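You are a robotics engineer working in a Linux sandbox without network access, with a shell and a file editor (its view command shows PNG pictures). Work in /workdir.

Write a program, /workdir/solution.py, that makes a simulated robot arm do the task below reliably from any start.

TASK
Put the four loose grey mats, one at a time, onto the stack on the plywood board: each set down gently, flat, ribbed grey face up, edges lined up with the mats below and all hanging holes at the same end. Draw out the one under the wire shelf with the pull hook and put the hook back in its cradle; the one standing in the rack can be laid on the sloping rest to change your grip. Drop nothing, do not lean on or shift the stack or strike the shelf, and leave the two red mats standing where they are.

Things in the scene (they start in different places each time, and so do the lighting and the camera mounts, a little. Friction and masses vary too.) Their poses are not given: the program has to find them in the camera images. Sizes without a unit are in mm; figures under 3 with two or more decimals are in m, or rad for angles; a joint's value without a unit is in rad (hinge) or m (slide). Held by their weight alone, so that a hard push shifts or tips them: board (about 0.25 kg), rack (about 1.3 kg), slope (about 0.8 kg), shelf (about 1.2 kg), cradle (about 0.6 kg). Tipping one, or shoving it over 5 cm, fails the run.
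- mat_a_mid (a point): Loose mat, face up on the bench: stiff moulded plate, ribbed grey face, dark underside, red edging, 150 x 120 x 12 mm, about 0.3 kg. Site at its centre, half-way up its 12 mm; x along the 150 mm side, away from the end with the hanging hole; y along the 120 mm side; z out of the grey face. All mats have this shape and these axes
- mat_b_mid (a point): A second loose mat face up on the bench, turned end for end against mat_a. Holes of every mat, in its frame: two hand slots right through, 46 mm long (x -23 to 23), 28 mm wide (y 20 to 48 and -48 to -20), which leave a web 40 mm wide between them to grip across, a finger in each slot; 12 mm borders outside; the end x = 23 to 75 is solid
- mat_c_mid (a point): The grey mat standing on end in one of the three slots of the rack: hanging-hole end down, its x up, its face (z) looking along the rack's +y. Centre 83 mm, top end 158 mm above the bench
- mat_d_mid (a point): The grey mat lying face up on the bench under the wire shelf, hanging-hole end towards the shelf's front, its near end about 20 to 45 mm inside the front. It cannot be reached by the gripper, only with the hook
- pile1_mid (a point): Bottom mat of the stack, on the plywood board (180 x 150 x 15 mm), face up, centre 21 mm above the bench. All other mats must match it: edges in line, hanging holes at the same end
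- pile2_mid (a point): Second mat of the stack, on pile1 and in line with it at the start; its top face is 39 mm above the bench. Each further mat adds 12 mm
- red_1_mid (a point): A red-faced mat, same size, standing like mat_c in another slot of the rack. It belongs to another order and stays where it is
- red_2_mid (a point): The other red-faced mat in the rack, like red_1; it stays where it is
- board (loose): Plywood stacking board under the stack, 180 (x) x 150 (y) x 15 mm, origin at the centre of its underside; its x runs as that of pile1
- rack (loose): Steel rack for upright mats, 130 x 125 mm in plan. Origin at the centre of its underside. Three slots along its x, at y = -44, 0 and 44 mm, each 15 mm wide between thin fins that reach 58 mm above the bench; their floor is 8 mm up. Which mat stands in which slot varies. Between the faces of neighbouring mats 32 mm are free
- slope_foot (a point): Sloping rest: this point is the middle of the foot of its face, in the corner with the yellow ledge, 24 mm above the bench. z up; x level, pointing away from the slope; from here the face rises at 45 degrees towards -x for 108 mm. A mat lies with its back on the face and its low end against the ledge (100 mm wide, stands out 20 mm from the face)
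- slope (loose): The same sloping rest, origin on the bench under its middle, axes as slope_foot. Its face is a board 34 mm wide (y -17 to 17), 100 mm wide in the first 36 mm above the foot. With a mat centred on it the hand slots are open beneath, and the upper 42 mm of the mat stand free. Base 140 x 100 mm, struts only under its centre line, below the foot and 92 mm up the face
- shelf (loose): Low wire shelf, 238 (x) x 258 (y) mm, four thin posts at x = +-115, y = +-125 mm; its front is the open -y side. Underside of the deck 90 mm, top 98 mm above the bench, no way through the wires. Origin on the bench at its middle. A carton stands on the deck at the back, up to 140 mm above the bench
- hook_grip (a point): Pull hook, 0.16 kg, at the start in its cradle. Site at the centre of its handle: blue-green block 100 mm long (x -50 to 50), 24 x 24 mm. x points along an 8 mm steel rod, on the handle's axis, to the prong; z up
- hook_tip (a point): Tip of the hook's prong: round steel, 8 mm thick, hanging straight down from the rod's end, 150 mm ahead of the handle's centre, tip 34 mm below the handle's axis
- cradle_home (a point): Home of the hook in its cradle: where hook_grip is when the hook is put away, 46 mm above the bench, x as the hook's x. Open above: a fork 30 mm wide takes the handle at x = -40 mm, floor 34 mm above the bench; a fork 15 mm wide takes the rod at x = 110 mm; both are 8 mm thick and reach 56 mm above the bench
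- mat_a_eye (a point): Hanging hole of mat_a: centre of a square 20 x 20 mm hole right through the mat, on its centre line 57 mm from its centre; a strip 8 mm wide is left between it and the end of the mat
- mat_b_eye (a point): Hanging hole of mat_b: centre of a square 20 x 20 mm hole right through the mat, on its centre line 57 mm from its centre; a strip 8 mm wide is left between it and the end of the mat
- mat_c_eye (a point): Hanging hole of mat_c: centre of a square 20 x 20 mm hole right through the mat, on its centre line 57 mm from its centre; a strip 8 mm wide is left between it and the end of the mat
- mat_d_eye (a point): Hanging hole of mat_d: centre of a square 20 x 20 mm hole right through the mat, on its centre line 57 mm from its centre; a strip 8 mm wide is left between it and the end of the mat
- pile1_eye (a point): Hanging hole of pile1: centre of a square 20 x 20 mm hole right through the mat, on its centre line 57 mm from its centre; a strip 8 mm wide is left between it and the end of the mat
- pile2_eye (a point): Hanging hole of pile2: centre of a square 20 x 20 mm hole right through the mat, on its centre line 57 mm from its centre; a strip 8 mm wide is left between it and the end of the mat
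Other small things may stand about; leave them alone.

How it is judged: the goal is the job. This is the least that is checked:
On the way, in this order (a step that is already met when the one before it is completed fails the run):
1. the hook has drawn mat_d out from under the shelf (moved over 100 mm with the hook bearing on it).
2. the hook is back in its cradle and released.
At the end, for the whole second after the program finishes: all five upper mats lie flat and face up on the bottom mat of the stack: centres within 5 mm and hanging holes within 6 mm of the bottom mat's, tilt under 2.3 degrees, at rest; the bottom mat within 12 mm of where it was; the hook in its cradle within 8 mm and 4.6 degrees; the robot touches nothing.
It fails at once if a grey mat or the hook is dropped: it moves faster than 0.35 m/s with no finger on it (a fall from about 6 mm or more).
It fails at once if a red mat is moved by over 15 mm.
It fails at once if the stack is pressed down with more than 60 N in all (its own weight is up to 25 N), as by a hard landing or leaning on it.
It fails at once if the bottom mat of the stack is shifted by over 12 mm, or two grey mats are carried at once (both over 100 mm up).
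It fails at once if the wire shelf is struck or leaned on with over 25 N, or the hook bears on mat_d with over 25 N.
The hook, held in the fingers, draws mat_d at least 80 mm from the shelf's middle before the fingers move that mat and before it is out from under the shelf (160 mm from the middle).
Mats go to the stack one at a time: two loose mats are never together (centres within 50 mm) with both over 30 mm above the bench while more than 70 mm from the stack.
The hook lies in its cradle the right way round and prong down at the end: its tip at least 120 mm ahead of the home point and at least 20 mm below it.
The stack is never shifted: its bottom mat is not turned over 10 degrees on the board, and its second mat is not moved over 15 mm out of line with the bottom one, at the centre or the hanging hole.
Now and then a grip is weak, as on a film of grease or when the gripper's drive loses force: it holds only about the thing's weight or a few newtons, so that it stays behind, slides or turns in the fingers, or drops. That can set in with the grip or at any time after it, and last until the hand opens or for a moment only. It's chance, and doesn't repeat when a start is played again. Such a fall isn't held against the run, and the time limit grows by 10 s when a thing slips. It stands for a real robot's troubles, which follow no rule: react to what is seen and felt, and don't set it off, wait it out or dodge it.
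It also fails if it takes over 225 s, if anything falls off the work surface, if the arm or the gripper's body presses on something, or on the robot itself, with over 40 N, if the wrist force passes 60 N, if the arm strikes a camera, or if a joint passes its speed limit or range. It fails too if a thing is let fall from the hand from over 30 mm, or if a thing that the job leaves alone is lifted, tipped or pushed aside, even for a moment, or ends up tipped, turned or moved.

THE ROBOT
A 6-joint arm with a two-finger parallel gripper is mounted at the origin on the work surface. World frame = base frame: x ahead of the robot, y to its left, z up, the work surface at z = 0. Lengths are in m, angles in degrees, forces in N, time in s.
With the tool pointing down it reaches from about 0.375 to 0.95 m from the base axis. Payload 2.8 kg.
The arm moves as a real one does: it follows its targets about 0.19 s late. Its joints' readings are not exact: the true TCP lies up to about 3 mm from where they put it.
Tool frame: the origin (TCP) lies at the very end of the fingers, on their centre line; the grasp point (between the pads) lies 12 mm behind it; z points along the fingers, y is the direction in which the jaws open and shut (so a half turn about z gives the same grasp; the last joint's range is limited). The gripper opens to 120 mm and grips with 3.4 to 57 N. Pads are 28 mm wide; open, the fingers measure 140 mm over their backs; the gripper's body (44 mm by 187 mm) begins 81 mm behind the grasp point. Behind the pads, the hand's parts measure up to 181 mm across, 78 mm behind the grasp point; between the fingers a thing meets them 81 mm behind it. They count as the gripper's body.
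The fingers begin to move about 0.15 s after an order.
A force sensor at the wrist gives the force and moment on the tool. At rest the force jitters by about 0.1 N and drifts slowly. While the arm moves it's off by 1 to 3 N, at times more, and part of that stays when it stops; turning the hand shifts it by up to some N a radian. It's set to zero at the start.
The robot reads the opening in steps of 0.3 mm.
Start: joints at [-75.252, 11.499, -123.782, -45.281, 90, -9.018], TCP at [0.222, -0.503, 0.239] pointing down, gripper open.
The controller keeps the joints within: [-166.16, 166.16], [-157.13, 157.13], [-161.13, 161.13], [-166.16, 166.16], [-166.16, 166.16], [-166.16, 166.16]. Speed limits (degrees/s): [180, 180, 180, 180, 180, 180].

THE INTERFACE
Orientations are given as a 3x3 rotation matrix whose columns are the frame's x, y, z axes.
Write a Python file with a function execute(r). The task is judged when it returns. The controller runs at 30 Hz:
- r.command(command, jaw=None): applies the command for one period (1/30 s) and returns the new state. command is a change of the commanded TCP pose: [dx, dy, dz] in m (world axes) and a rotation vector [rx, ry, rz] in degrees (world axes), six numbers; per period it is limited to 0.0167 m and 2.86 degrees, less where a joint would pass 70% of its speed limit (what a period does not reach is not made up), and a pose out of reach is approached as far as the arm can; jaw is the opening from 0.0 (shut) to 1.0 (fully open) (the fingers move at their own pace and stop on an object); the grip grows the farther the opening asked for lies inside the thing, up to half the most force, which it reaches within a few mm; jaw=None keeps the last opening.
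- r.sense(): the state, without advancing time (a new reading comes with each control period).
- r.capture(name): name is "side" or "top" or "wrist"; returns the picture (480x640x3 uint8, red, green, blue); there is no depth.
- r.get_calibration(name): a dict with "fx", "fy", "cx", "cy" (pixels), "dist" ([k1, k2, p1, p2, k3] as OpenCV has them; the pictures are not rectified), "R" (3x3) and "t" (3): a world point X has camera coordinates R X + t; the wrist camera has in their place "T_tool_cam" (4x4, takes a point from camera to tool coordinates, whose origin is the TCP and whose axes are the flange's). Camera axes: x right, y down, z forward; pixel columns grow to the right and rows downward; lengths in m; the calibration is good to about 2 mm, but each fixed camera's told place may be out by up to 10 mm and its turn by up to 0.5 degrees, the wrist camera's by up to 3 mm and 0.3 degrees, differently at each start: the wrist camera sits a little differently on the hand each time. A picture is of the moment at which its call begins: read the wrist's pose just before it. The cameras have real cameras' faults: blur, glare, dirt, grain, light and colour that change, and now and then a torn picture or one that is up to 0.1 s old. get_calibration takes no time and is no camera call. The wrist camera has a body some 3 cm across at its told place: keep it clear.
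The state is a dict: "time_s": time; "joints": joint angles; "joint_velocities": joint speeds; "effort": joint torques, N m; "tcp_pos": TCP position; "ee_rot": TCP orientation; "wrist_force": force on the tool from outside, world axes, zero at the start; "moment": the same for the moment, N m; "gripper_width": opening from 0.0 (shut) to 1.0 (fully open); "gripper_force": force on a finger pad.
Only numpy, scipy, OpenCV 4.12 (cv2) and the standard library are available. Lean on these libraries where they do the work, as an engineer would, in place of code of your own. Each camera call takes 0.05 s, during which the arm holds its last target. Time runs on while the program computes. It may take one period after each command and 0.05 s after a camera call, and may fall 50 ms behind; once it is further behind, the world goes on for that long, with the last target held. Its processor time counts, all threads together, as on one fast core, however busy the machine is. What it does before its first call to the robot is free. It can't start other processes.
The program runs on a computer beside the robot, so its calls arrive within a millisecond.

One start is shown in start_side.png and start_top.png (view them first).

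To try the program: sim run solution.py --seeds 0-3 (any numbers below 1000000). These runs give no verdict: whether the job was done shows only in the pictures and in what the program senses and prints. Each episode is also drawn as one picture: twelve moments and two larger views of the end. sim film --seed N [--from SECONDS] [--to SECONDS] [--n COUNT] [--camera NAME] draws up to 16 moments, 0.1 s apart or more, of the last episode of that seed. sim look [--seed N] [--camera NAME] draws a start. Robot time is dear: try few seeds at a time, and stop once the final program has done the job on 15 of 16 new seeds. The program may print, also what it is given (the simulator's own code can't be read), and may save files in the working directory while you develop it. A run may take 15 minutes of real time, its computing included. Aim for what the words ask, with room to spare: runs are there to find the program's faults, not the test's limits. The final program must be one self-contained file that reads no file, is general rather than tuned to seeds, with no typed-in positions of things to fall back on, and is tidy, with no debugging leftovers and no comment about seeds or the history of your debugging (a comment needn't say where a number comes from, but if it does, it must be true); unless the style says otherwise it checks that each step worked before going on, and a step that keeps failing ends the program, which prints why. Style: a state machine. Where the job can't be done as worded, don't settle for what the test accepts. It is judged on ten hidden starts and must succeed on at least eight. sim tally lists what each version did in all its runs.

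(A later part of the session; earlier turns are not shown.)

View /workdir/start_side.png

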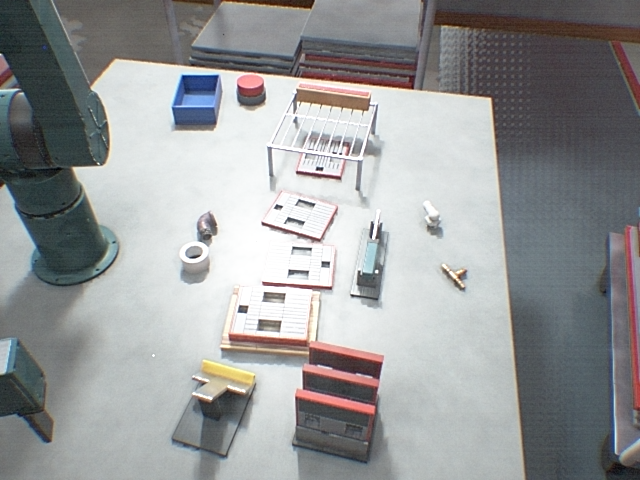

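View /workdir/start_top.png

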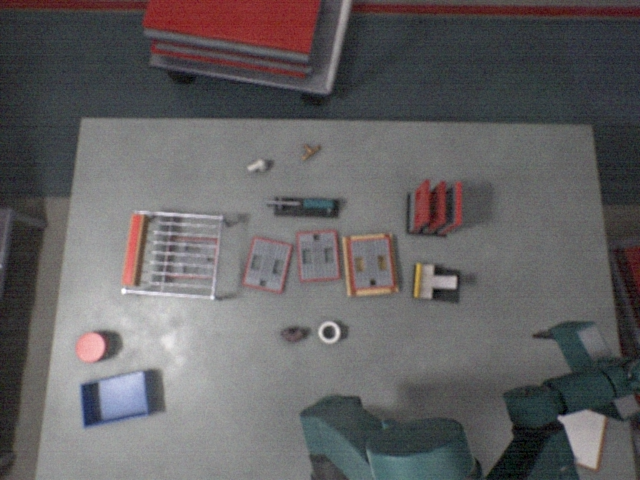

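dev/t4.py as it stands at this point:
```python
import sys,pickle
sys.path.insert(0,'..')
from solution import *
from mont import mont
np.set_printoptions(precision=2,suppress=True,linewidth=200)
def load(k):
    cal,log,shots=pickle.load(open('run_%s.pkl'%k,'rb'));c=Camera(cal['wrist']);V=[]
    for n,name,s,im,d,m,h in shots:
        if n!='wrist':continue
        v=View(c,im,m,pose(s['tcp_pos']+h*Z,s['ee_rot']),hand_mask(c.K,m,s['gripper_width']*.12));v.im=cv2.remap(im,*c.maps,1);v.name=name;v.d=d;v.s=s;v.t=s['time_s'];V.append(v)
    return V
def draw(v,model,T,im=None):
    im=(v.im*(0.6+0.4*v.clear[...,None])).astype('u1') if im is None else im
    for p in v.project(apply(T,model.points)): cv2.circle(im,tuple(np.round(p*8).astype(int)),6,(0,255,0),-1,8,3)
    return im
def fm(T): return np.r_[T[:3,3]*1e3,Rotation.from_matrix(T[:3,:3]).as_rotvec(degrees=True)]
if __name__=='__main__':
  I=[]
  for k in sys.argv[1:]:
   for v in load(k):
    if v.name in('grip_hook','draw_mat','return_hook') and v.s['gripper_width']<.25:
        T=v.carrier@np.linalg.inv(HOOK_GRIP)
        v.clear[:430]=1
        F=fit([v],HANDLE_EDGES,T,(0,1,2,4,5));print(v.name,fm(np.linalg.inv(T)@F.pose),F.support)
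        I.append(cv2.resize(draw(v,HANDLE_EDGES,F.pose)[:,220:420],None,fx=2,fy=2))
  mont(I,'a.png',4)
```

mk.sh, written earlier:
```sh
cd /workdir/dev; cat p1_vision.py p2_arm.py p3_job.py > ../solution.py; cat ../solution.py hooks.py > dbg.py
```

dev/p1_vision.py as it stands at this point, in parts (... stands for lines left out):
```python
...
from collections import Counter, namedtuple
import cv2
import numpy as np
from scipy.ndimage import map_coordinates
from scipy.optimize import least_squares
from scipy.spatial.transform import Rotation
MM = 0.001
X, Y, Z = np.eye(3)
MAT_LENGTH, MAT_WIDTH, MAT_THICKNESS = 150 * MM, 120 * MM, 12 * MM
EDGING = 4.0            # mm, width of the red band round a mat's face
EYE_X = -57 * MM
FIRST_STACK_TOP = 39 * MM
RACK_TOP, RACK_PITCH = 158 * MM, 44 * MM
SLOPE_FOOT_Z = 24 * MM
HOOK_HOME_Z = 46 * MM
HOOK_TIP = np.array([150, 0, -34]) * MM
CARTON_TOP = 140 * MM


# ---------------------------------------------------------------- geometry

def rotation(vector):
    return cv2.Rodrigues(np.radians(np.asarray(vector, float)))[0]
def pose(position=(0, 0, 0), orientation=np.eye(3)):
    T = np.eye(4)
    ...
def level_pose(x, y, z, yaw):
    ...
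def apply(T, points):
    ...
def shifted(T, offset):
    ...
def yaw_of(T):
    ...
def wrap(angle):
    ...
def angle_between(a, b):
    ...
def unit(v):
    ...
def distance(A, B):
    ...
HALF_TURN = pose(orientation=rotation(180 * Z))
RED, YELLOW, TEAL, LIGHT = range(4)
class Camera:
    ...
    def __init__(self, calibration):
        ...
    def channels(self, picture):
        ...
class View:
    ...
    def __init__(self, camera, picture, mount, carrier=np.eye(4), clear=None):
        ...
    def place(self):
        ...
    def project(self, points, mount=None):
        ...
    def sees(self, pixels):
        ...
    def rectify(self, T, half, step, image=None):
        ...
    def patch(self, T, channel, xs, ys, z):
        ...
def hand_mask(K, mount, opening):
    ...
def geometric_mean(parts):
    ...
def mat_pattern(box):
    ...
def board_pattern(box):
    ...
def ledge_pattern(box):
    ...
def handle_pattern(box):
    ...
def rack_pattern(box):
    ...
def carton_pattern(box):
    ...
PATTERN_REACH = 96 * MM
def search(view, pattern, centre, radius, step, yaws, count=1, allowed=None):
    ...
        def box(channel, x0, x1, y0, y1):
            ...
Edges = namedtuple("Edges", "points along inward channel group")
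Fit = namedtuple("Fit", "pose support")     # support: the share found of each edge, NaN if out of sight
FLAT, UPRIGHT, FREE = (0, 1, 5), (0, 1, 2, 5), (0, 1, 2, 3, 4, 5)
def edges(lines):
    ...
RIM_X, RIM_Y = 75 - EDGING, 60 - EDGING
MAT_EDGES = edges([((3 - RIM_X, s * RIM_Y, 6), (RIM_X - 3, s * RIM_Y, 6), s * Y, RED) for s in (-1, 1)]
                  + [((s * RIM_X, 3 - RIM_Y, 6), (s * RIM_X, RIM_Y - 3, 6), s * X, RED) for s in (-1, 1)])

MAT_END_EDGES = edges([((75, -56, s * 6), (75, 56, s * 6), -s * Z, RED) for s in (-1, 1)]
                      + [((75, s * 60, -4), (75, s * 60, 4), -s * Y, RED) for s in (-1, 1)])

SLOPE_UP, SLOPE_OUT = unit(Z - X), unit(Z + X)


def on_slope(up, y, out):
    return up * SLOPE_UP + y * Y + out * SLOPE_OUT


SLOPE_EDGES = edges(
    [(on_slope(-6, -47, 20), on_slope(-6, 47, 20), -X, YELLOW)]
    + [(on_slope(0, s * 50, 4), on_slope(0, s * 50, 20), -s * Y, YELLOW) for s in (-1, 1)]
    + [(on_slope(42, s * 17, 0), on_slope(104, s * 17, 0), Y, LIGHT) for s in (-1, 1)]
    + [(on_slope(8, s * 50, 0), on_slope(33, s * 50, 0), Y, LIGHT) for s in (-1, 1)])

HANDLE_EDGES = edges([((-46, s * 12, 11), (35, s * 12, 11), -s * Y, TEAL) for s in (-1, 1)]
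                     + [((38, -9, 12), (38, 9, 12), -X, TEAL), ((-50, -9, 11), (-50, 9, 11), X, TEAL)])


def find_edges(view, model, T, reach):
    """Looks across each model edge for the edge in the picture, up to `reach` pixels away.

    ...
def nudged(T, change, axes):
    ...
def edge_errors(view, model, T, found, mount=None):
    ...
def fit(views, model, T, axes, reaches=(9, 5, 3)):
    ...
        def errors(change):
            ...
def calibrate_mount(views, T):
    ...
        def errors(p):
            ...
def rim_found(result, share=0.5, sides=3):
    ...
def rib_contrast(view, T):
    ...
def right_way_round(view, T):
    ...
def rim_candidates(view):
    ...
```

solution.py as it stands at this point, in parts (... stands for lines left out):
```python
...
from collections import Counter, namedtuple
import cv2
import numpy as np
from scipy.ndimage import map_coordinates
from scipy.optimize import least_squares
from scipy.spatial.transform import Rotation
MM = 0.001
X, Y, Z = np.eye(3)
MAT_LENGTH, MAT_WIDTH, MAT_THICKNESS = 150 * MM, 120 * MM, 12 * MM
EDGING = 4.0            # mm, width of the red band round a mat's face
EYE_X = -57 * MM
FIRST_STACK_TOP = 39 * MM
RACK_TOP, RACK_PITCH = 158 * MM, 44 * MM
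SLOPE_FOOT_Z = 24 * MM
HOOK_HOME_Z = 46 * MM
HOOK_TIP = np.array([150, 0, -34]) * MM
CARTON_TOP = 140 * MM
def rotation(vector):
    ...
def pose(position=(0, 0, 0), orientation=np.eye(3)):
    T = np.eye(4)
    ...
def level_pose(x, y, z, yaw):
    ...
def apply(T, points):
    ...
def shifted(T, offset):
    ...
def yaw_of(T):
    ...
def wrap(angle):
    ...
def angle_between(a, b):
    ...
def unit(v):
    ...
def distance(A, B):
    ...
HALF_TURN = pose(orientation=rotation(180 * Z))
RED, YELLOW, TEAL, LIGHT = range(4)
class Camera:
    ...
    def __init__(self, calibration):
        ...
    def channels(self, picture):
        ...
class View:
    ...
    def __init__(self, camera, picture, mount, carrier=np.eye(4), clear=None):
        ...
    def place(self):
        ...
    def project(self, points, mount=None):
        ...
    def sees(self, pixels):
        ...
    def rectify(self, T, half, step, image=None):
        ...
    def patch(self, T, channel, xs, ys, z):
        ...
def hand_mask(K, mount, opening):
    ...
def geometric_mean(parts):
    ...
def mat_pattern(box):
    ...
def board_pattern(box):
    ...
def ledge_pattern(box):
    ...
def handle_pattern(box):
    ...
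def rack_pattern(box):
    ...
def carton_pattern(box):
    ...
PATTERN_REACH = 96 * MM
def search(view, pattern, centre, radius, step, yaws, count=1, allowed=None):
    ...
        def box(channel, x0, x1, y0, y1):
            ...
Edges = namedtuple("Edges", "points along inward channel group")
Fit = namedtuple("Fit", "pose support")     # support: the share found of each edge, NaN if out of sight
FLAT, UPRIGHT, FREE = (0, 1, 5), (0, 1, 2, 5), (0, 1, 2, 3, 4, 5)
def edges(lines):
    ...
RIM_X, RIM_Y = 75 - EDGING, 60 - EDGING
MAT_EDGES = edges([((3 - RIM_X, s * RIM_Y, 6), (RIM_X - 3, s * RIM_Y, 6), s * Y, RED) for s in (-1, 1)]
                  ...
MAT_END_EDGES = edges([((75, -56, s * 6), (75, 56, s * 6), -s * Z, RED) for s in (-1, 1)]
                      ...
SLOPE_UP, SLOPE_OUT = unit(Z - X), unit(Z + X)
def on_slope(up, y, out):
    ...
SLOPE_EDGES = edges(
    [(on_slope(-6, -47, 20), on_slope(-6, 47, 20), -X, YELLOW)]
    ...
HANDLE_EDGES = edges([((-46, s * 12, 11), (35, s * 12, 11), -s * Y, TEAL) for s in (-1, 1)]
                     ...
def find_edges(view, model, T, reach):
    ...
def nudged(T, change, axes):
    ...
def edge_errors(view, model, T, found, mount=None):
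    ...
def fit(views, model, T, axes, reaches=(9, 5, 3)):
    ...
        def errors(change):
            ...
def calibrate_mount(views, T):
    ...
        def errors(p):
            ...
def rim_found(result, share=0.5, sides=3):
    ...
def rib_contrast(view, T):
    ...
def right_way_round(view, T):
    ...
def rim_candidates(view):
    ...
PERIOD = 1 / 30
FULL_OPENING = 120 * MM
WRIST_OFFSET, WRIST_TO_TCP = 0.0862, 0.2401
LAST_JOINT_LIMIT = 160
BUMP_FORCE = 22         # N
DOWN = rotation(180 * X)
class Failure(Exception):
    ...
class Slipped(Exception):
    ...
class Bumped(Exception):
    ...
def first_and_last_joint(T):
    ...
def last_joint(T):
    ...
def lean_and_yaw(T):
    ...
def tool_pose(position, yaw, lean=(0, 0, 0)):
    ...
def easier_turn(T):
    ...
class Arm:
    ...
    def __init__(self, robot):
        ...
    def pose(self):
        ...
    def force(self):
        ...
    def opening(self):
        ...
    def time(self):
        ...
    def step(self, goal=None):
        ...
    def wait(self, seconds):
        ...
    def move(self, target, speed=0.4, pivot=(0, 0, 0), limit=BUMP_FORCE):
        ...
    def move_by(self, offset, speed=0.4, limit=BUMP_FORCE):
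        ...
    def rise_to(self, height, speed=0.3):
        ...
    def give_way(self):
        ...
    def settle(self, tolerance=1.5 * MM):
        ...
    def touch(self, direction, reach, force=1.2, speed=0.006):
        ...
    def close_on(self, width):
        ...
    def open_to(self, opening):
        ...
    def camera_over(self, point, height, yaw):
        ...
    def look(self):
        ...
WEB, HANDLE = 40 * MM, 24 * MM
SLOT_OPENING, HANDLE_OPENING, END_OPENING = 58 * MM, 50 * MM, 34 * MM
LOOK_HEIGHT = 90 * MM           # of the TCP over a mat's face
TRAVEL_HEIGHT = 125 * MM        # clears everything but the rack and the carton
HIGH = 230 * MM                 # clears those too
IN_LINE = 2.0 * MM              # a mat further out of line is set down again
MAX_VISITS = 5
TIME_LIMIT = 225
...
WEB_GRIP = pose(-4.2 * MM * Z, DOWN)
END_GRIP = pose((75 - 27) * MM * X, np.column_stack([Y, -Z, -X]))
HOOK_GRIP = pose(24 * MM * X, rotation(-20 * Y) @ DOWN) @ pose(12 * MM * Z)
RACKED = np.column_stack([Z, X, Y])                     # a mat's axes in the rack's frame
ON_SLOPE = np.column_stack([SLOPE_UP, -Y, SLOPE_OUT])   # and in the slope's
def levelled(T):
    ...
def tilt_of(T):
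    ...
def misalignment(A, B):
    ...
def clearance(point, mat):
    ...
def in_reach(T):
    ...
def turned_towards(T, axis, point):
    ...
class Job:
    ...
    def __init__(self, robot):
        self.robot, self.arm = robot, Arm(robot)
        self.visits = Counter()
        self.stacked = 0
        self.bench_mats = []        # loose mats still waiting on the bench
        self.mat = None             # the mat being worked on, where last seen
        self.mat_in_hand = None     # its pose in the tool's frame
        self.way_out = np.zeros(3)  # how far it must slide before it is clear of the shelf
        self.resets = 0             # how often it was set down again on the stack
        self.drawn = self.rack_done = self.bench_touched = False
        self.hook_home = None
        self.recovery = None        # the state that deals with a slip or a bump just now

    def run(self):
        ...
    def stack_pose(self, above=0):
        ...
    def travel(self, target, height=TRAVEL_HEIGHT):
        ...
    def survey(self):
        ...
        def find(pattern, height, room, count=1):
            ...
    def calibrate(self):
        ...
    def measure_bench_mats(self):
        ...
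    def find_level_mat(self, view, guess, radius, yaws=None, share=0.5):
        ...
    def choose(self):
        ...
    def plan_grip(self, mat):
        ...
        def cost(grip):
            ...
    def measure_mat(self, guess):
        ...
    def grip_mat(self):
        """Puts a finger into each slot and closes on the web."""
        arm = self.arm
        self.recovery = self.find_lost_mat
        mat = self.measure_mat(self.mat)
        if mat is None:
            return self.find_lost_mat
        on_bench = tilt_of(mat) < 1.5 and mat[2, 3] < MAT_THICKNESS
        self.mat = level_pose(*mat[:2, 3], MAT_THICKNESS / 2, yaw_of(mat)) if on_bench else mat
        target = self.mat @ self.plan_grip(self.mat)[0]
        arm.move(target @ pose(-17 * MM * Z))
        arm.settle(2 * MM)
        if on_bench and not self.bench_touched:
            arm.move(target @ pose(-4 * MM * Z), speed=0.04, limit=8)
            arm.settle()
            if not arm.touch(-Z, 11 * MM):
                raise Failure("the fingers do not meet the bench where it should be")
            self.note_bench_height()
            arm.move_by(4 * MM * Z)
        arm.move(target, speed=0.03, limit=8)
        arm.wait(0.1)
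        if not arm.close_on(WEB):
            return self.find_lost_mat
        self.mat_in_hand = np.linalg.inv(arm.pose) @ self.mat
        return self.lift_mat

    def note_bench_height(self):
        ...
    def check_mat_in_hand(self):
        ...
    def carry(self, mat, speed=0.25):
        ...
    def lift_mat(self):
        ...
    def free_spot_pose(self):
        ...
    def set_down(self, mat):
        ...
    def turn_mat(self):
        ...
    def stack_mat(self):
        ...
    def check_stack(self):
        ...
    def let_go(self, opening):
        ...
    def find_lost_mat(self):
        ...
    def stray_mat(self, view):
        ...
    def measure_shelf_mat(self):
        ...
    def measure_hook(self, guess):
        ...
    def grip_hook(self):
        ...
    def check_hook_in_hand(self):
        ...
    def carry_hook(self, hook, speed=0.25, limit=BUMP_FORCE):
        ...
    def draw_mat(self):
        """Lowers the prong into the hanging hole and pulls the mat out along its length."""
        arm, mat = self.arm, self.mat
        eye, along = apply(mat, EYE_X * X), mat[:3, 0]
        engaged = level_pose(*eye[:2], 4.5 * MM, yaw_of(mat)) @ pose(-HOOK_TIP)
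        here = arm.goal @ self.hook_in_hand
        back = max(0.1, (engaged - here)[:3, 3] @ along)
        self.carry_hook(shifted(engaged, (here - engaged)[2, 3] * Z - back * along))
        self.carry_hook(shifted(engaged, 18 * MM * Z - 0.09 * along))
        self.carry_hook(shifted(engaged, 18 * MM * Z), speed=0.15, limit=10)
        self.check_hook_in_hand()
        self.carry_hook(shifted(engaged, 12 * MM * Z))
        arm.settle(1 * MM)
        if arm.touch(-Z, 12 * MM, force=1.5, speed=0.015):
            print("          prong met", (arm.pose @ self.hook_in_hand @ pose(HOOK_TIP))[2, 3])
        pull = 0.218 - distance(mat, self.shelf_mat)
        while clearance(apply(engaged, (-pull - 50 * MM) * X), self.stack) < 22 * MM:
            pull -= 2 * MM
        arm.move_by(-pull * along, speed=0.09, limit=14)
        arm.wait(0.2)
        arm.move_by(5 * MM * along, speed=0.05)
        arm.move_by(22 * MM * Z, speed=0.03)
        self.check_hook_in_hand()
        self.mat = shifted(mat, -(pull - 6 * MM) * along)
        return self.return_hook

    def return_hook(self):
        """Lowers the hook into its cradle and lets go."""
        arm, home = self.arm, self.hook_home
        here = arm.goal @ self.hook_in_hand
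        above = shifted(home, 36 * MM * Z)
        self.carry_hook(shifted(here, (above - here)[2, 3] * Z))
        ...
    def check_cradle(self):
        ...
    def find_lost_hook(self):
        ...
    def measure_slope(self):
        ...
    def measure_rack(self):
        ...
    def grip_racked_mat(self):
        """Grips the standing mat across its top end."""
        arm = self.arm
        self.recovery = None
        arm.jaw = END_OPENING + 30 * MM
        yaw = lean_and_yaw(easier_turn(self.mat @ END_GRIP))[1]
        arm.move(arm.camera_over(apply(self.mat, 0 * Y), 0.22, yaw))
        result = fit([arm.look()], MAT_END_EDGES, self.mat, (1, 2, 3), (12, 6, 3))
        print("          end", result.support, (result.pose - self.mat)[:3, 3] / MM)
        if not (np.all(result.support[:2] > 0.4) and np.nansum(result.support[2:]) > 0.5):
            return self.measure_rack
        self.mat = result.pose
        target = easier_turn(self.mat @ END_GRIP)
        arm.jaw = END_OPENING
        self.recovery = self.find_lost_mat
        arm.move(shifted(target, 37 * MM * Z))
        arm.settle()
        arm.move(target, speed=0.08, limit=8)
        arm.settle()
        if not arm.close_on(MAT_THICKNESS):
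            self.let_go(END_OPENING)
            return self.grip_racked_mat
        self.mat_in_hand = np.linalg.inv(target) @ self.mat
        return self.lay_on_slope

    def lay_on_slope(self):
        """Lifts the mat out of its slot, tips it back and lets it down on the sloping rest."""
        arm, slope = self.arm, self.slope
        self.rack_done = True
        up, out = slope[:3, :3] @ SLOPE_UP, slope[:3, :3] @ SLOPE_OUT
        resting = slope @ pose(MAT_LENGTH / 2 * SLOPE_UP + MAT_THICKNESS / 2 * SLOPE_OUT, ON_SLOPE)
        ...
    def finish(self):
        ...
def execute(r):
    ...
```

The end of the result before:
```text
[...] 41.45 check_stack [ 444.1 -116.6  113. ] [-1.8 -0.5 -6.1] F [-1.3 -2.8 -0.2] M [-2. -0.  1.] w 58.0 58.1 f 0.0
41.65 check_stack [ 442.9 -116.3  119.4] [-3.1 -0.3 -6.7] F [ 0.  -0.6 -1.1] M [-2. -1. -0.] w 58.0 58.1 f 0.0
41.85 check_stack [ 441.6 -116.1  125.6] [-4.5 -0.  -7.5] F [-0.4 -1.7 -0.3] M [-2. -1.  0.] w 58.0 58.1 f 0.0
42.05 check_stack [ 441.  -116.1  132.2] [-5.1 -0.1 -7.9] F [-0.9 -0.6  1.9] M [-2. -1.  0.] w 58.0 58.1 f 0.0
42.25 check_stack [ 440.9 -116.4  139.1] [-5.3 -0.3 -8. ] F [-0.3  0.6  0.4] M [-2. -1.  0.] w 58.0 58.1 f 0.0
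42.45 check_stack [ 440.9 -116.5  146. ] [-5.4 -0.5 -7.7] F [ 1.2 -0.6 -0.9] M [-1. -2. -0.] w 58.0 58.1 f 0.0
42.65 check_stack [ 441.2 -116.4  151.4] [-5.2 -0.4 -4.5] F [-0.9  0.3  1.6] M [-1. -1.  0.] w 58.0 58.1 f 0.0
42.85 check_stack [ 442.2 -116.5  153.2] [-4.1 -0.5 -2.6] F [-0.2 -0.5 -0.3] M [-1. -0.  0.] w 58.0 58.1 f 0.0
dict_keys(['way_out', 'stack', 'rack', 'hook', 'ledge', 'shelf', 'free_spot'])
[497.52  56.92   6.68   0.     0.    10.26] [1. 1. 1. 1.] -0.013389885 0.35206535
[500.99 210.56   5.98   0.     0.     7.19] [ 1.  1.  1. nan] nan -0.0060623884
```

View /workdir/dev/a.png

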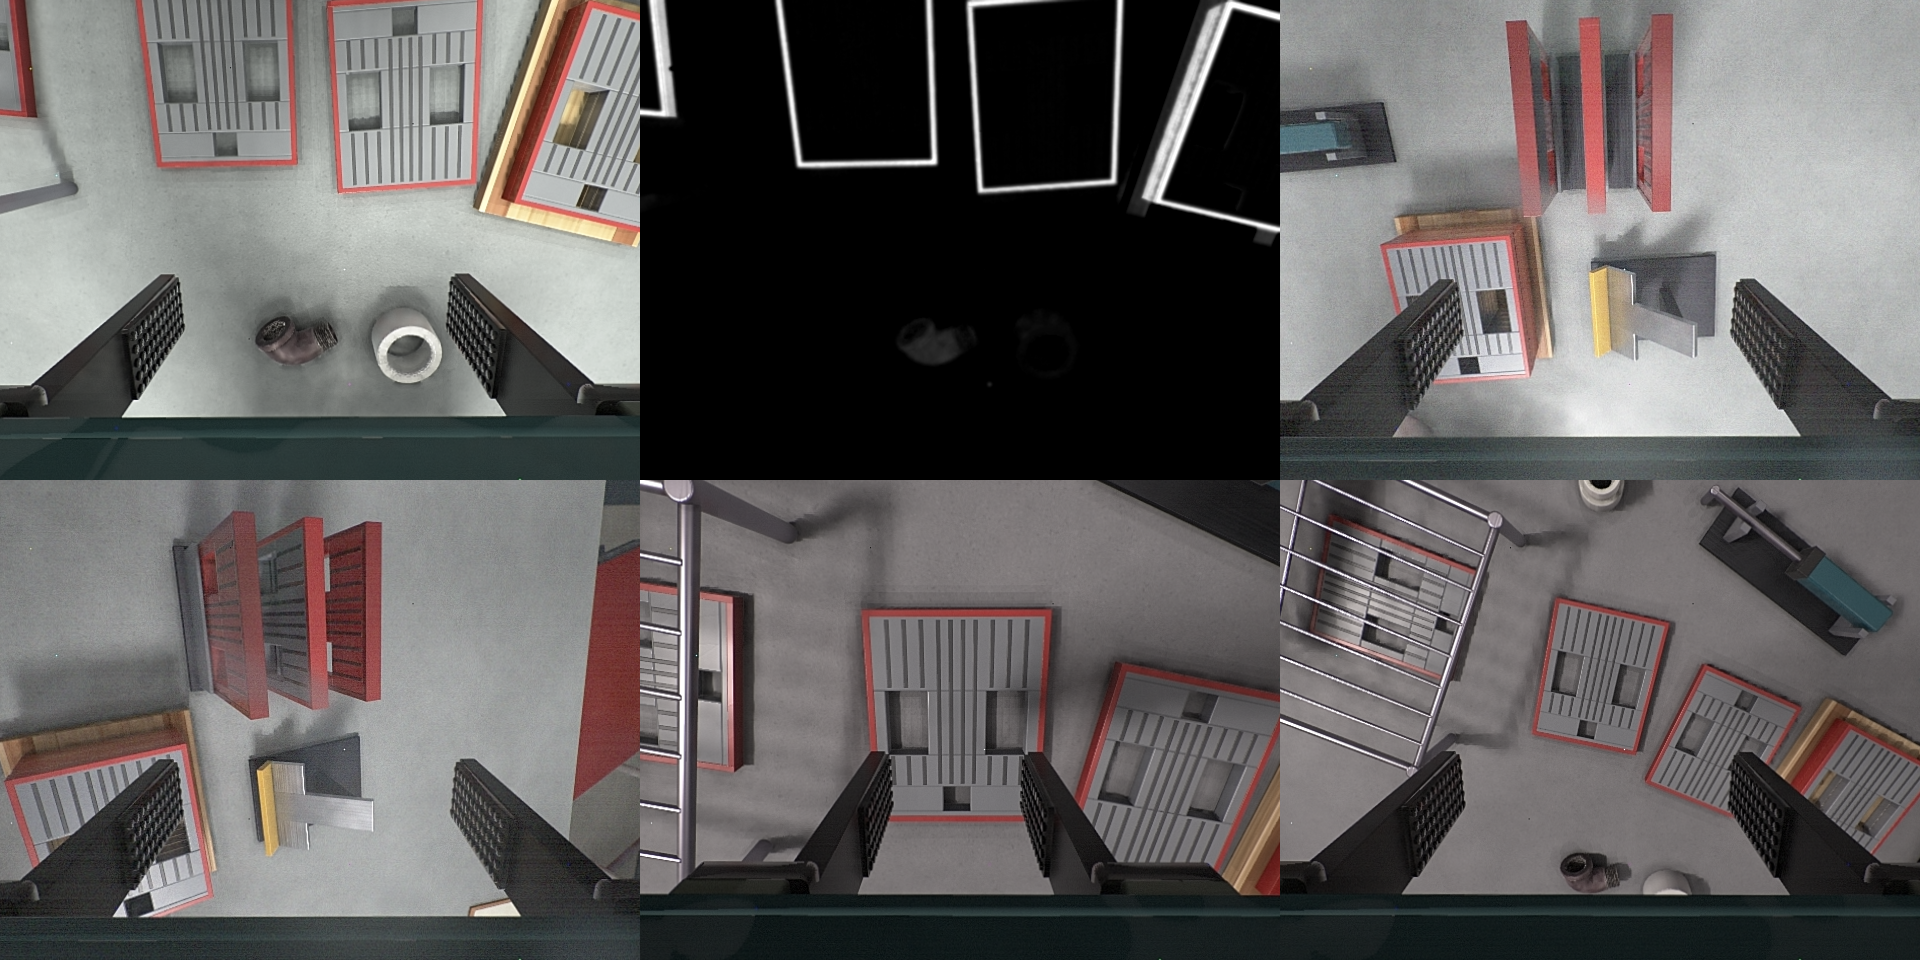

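```bash
cd /workdir/dev; python3 - <<'E'
s=open('p1_vision.py').read()
s=s.replace('''
SLOPE_UP, SLOPE_OUT =''','''
# The narrow side of a mat gripped by its top end, as the wrist camera sees it (side y = +60).
MAT_SIDE_EDGES = edges([((75, 24, s * 6), (75, 58, s * 6), -s * Z, RED) for s in (-1, 1)]
                       + [((-70, 60, s * 6), (70, 60, s * 6), -s * Z, RED) for s in (-1, 1)]
                       + [((-75, 60, -4), (-75, 60, 4), -Y, RED)])

SLOPE_UP, SLOPE_OUT =''')
s+='''

def hook_shift(view, hook):
    """How far the hook lies along its x (mm), and is pitched about the grip (degrees), from a pose.

    Goes by the front edge of the handle's colour and by the round top of the prong.
    None if there is no handle; the pitch is NaN if the prong's top is not to be made out.
    """
    xs = np.arange(10, 72, 0.5)
    teal = np.nan_to_num(view.patch(hook, TEAL, xs, np.arange(-6, 7, 2), 12)).mean(axis=0)
    fall = teal[:-6] - teal[6:]
    if fall.max() < 0.025:
        return None
    strong = np.maximum(fall - fall.max() / 2, 0) * (np.abs(np.arange(len(fall)) - fall.argmax()) < 8)
    slide = np.average(xs[3:-3], weights=strong) - 38
    arc = np.array([(np.cos(a), np.sin(a), 0) for a in np.radians(np.arange(-100, 101, 20))])
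    rings = (np.array([150, 0, 4]) + np.array([3.0, 5.0])[:, None, None] * arc) * MM
    pitches = np.arange(-12, 20, 0.25)
    scores = np.zeros(len(pitches))
    for side in (-1.0, 0.0, 1.0):
        pixels = view.project(np.array([apply(pitched(hook @ pose(side * MM * Y), slide, p), rings) for p in pitches]))
        light = map_coordinates(view.channels[..., LIGHT], [pixels[..., 1], pixels[..., 0]], order=1)
        step = np.abs(light[:, 0] - light[:, 1]) * view.sees(pixels).all(axis=1)
        scores = np.maximum(scores, np.exp(np.log(step + 0.01).mean(axis=1)))
    return slide, pitches[scores.argmax()], scores.max(), np.median(scores), scores[np.abs(pitches - pitches[scores.argmax()]) > 2].max()


def pitched(hook, slide, pitch):
    """The hook turned tip down about the place where it is gripped, and slid along itself (mm)."""
    return hook @ pose(HOOK_BALANCE * X, rotation(pitch * Y)) @ pose((slide * MM - HOOK_BALANCE) * X)
'''
s=s.replace("CARTON_TOP =","HOOK_BALANCE = 24 * MM  # where along the handle the hook is gripped, near its centre of mass\nCARTON_TOP =")
open('p1_vision.py','w').write(s)
E
sh mk.sh; cat > t6.py <<'E'
from t4 import *
I=[];J=[]
for k in ['12386','7160','7241','4962']:
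   for v in load(k):
    if v.name in('grip_hook','draw_mat','return_hook') and v.s['gripper_width']<.25:
        T=v.carrier@np.linalg.inv(HOOK_GRIP)
        print(k,v.name,np.array(hook_shift(v,T)))
        I.append(cv2.resize(v.im[:120,260:380],None,fx=3,fy=3))
    if v.name=='lay_on_slope':
        T=v.carrier@v.d['mat_in_hand']
        if T[:3,1]@v.carrier[:3,0]<0: T=T@pose(orientation=rotation(180*X))
        F=fit([v],MAT_SIDE_EDGES,T,(0,1,2,5),(12,6,3));print('   side',fm(np.linalg.inv(T)@F.pose),F.support)
        J.append(cv2.resize(draw(v,MAT_SIDE_EDGES,F.pose)[100:340,200:440],None,fx=2,fy=2))
mont(I,'a.png',4);mont(J,'b.png',4)
E
python3 t6.py
```

View /workdir/dev/a.png

View /workdir/dev/b.png

```text
12386 grip_hook [-0.14  0.5   0.28  0.18  0.22]
12386 draw_mat [-0.09  0.5   0.64  0.18  0.27]
12386 draw_mat [-0.13  0.5   0.27  0.1   0.15]
12386 return_hook [-0.16  0.5   0.28  0.18  0.21]
   side [5.59 0.64 0.31 0.   0.   0.13] [1. 1. 1. 1. 1.]
   side [ 4.38  0.41  0.25 -0.   -0.    0.27] [1. 1. 1. 1. 1.]
7160 grip_hook [0.   5.25 0.5  0.24 0.33]
7160 draw_mat [0.   5.25 0.57 0.25 0.36]
7160 draw_mat [0.01 1.   0.41 0.18 0.29]
7160 return_hook [0.01 5.25 0.49 0.24 0.33]
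   side [ 4.3   0.16  0.09  0.    0.   -0.18] [1. 1. 1. 1. 1.]
   side [ 2.15 -0.34 -0.06  0.   -0.   -0.06] [1. 1. 1. 1. 1.]
7241 grip_hook [-0.2   1.5   0.39  0.29  0.38]
7241 draw_mat [-0.22  0.75  0.68  0.15  0.33]
7241 draw_mat [-0.22  0.75  0.99  0.16  0.37]
7241 return_hook [-0.22  0.75  0.42  0.27  0.39]
   side [ 2.99 -0.17  0.08  0.   -0.   -0.36] [1.   1.   0.94 1.   1.  ]
   side [ 2.58 -0.28  0.07 -0.   -0.    0.08] [1.   1.   1.   0.97 1.  ]
4962 grip_hook [-0.24  4.75  0.23  0.14  0.21]
4962 draw_mat [-0.11 19.5   0.29  0.2   0.28]
4962 draw_mat [-0.16  5.    0.21  0.16  0.2 ]
4962 return_hook [-0.29  5.75  0.21  0.12  0.18]
   side [ 3.9   0.49  0.04 -0.    0.    0.04] [1.   1.   0.74 0.94 1.  ]
   side [ 3.79  0.23  0.17 -0.    0.    0.05] [1.  1.  0.8 1.  1. ]
```

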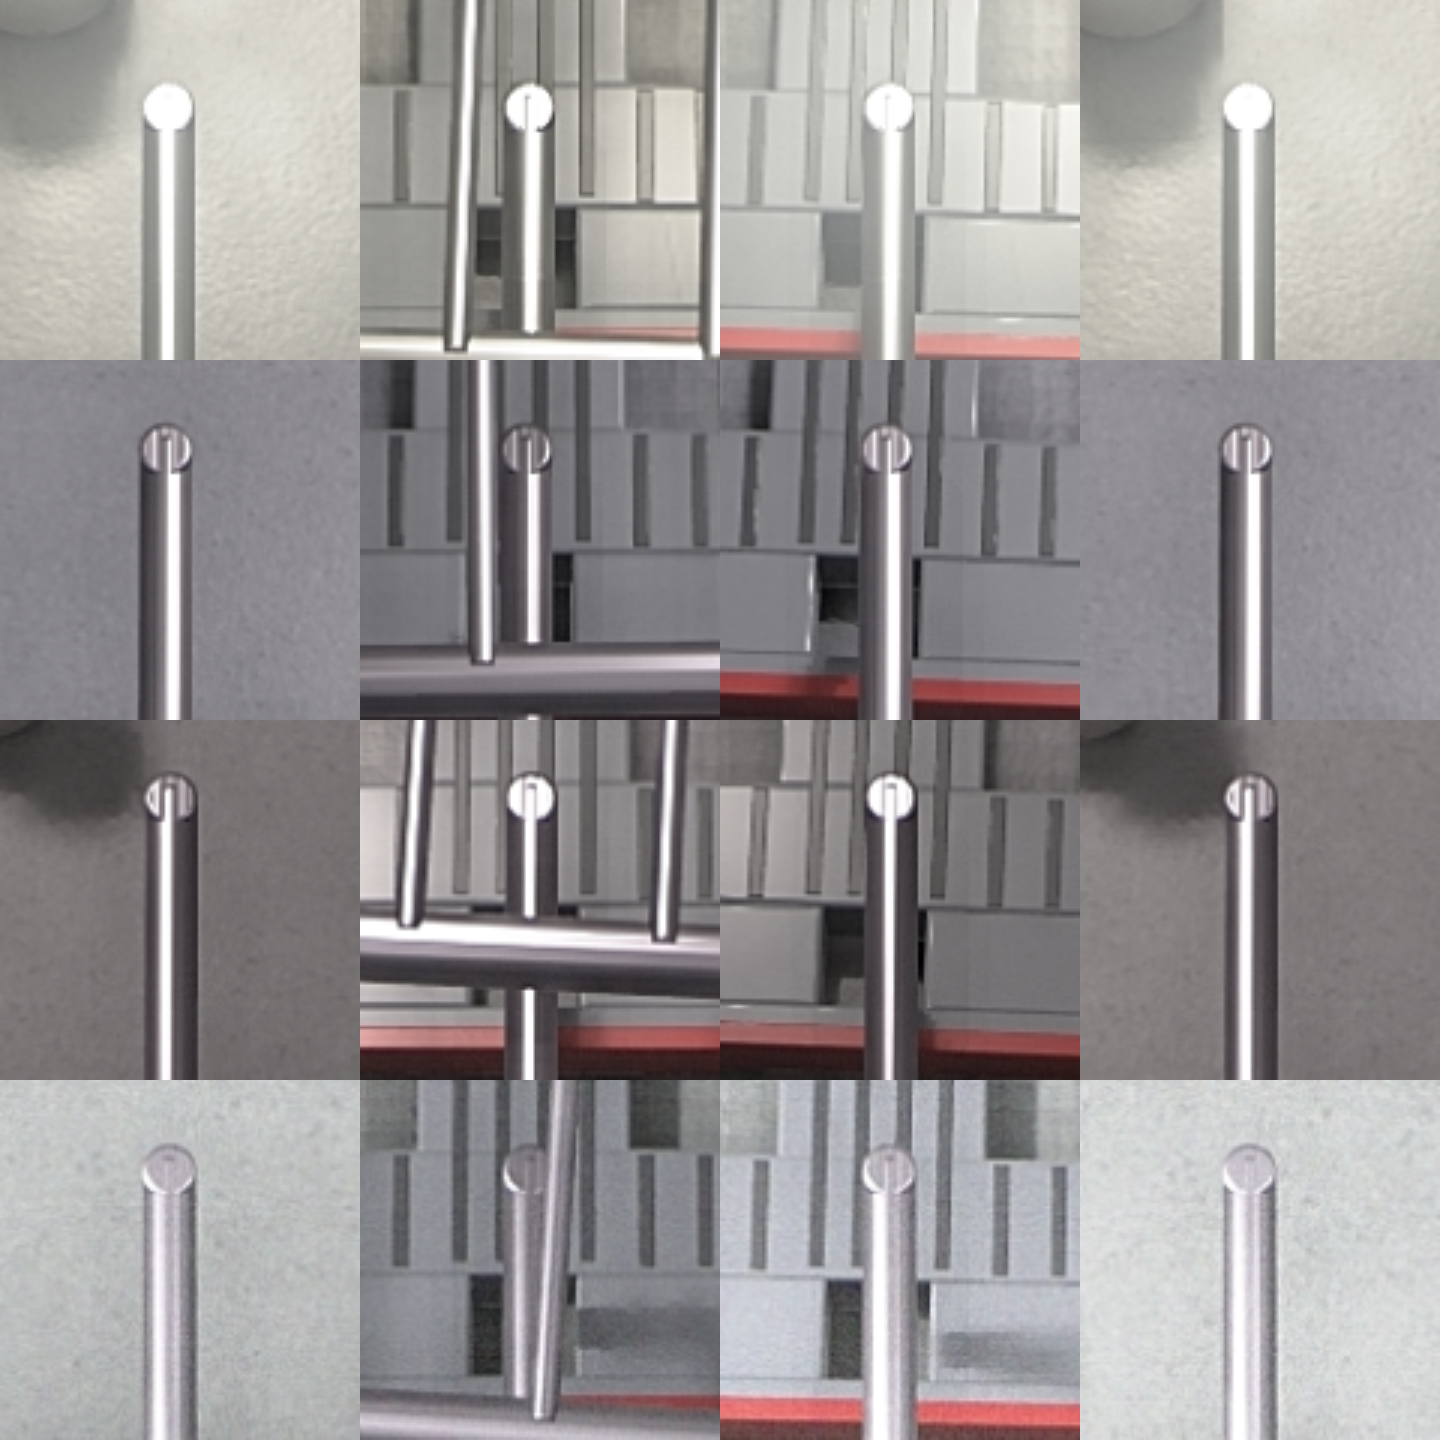

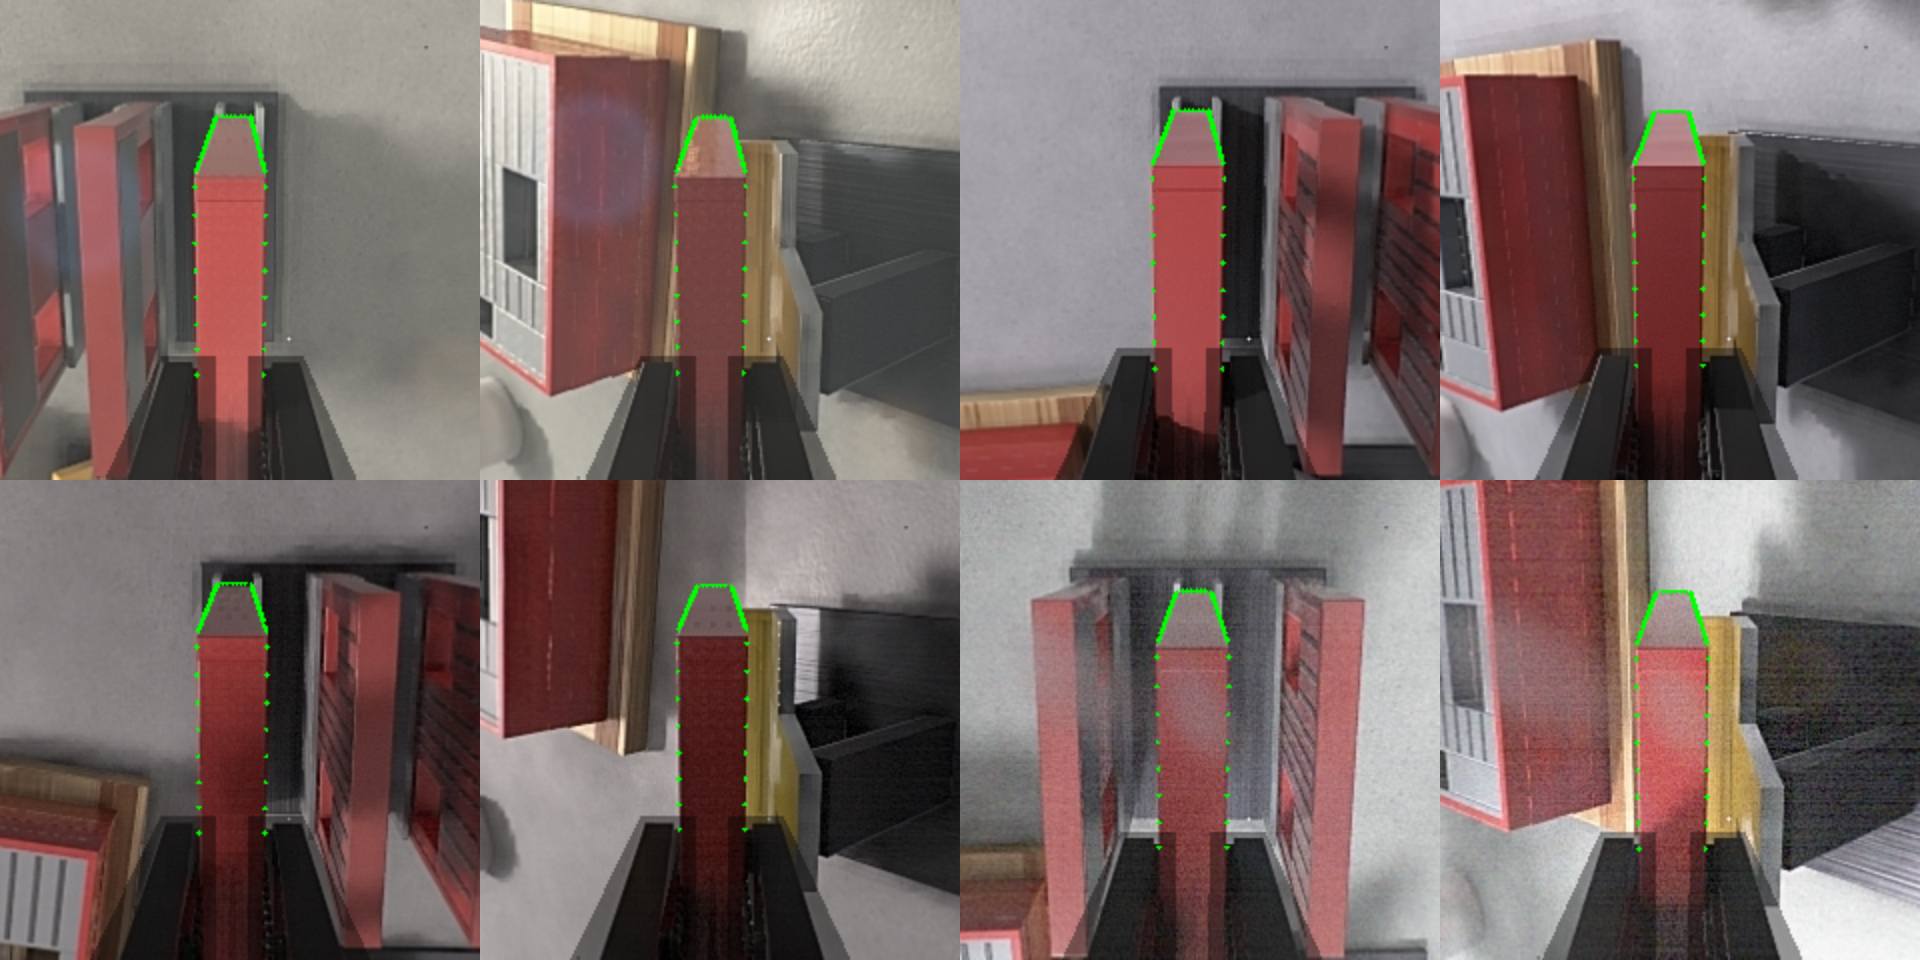

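```bash
cd /workdir/dev; python3 - <<'E'
s=open('p1_vision.py').read()
s=s.replace("((75, 24, s * 6), (75, 58, s * 6)","((75, 24, s * 6.15), (75, 58, s * 6.15)").replace("((-70, 60, s * 6), (70, 60, s * 6)","((-70, 60, s * 6.15), (70, 60, s * 6.15)")
a=s.index("def hook_shift");
s=s[:a]+'''def hook_slide(view, hook):
    """How far (mm) the handle's coloured part ends ahead of where a pose puts it; None if there is none."""
    xs = np.arange(10, 72, 0.5)
    teal = np.nan_to_num(view.patch(hook, TEAL, xs, np.arange(-6, 7, 2), 12)).mean(axis=0)
    fall = teal[:-6] - teal[6:]
    if fall.max() < 0.025:
        return None
    strong = np.maximum(fall - fall.max() / 2, 0) * (np.abs(np.arange(len(fall)) - fall.argmax()) < 8)
    return np.average(xs[3:-3], weights=strong) - HANDLE_COLOUR_END


def hook_pitch(view, hook, slide):
    """How far the held hook is turned tip down, going by where the rod ends over the bare bench."""
    pitches = np.arange(-14, 24, 0.25)
    across = np.array([(153.5, y, 4) for y in np.arange(-6, 6.1, 0.5)]) * MM
    pixels = view.project(np.array([apply(pitched(hook, slide, p), across) for p in pitches]))
    light = map_coordinates(view.channels[..., LIGHT], [pixels[..., 1], pixels[..., 0]], order=1, mode="nearest")
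    bench = np.linspace(light[:, :3].mean(axis=1), light[:, -3:].mean(axis=1), light.shape[1], axis=1)
    rod = np.log(np.abs(light - bench).mean(axis=1) + 0.02)
    rise = np.convolve(rod, np.r_[np.ones(10), 0, -np.ones(10)] / 10, "valid")
    return pitches[10 + rise.argmax()] if rise.max() > 0.35 else None


def pitched(hook, slide, pitch):
    """The hook turned tip down about the place where it is gripped, and slid along itself (mm)."""
    return hook @ pose(HOOK_BALANCE * X, rotation(pitch * Y)) @ pose((slide * MM - HOOK_BALANCE) * X)
'''
s=s.replace("HOOK_BALANCE =","HANDLE_COLOUR_END = 38  # mm; a dark collar covers the rest of the handle\nHOOK_BALANCE =",1)
s=s.replace("((38, -9, 12), (38, 9, 12), -X, TEAL), ((-50","((HANDLE_COLOUR_END, -9, 12), (HANDLE_COLOUR_END, 9, 12), -X, TEAL),\n                        ((-50")
open('p1_vision.py','w').write(s)
E
sh mk.sh; sed -i 's/np.array(hook_shift(v,T))/hook_slide(v,T),hook_pitch(v,T,hook_slide(v,T))/' t6.py; python3 t6.py
```

```text
12386 grip_hook -0.14127584562212547 0.5
12386 draw_mat -0.08695544474660721 0.5
12386 draw_mat -0.12625079625959046 0.5
12386 return_hook -0.15565612840860865 0.5
   side [2.15 0.24 0.34 0.   0.   0.01] [1. 1. 1. 1. 1.]
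   side [ 0.84  0.01  0.27 -0.   -0.    0.17] [1. 1. 1. 1. 1.]
7160 grip_hook 0.00019720848064253005 0.25
7160 draw_mat 0.0014375520872675907 None
7160 draw_mat 0.005042581577775707 1.0
7160 return_hook 0.008627318456369437 0.5
   side [ 0.87 -0.2   0.12  0.    0.   -0.29] [1.   1.   1.   0.97 1.  ]
   side [-3.12 -0.75 -0.06  0.    0.   -0.1 ] [1.   0.57 1.   1.   1.  ]
7241 grip_hook -0.19906436324873766 1.0
7241 draw_mat -0.22497887911731596 21.25
7241 draw_mat -0.22212656922706486 0.75
7241 return_hook -0.21948192458680182 0.75
   side [-0.69 -0.51  0.11 -0.   -0.   -0.47] [1.   1.   0.97 1.   1.  ]
   side [-0.98 -0.61  0.09 -0.   -0.    0.02] [1. 1. 1. 1. 1.]
4962 grip_hook -0.23984961501232505 -0.25
4962 draw_mat -0.1053824313328775 14.0
4962 draw_mat -0.16199438727233684 14.5
4962 return_hook -0.2895539373156524 -0.5
   side [ 0.55  0.13  0.06 -0.    0.   -0.05] [1.   1.   0.71 0.94 1.  ]
   side [ 0.38 -0.12  0.17 -0.    0.   -0.04] [1.   1.   0.83 1.   1.  ]
```

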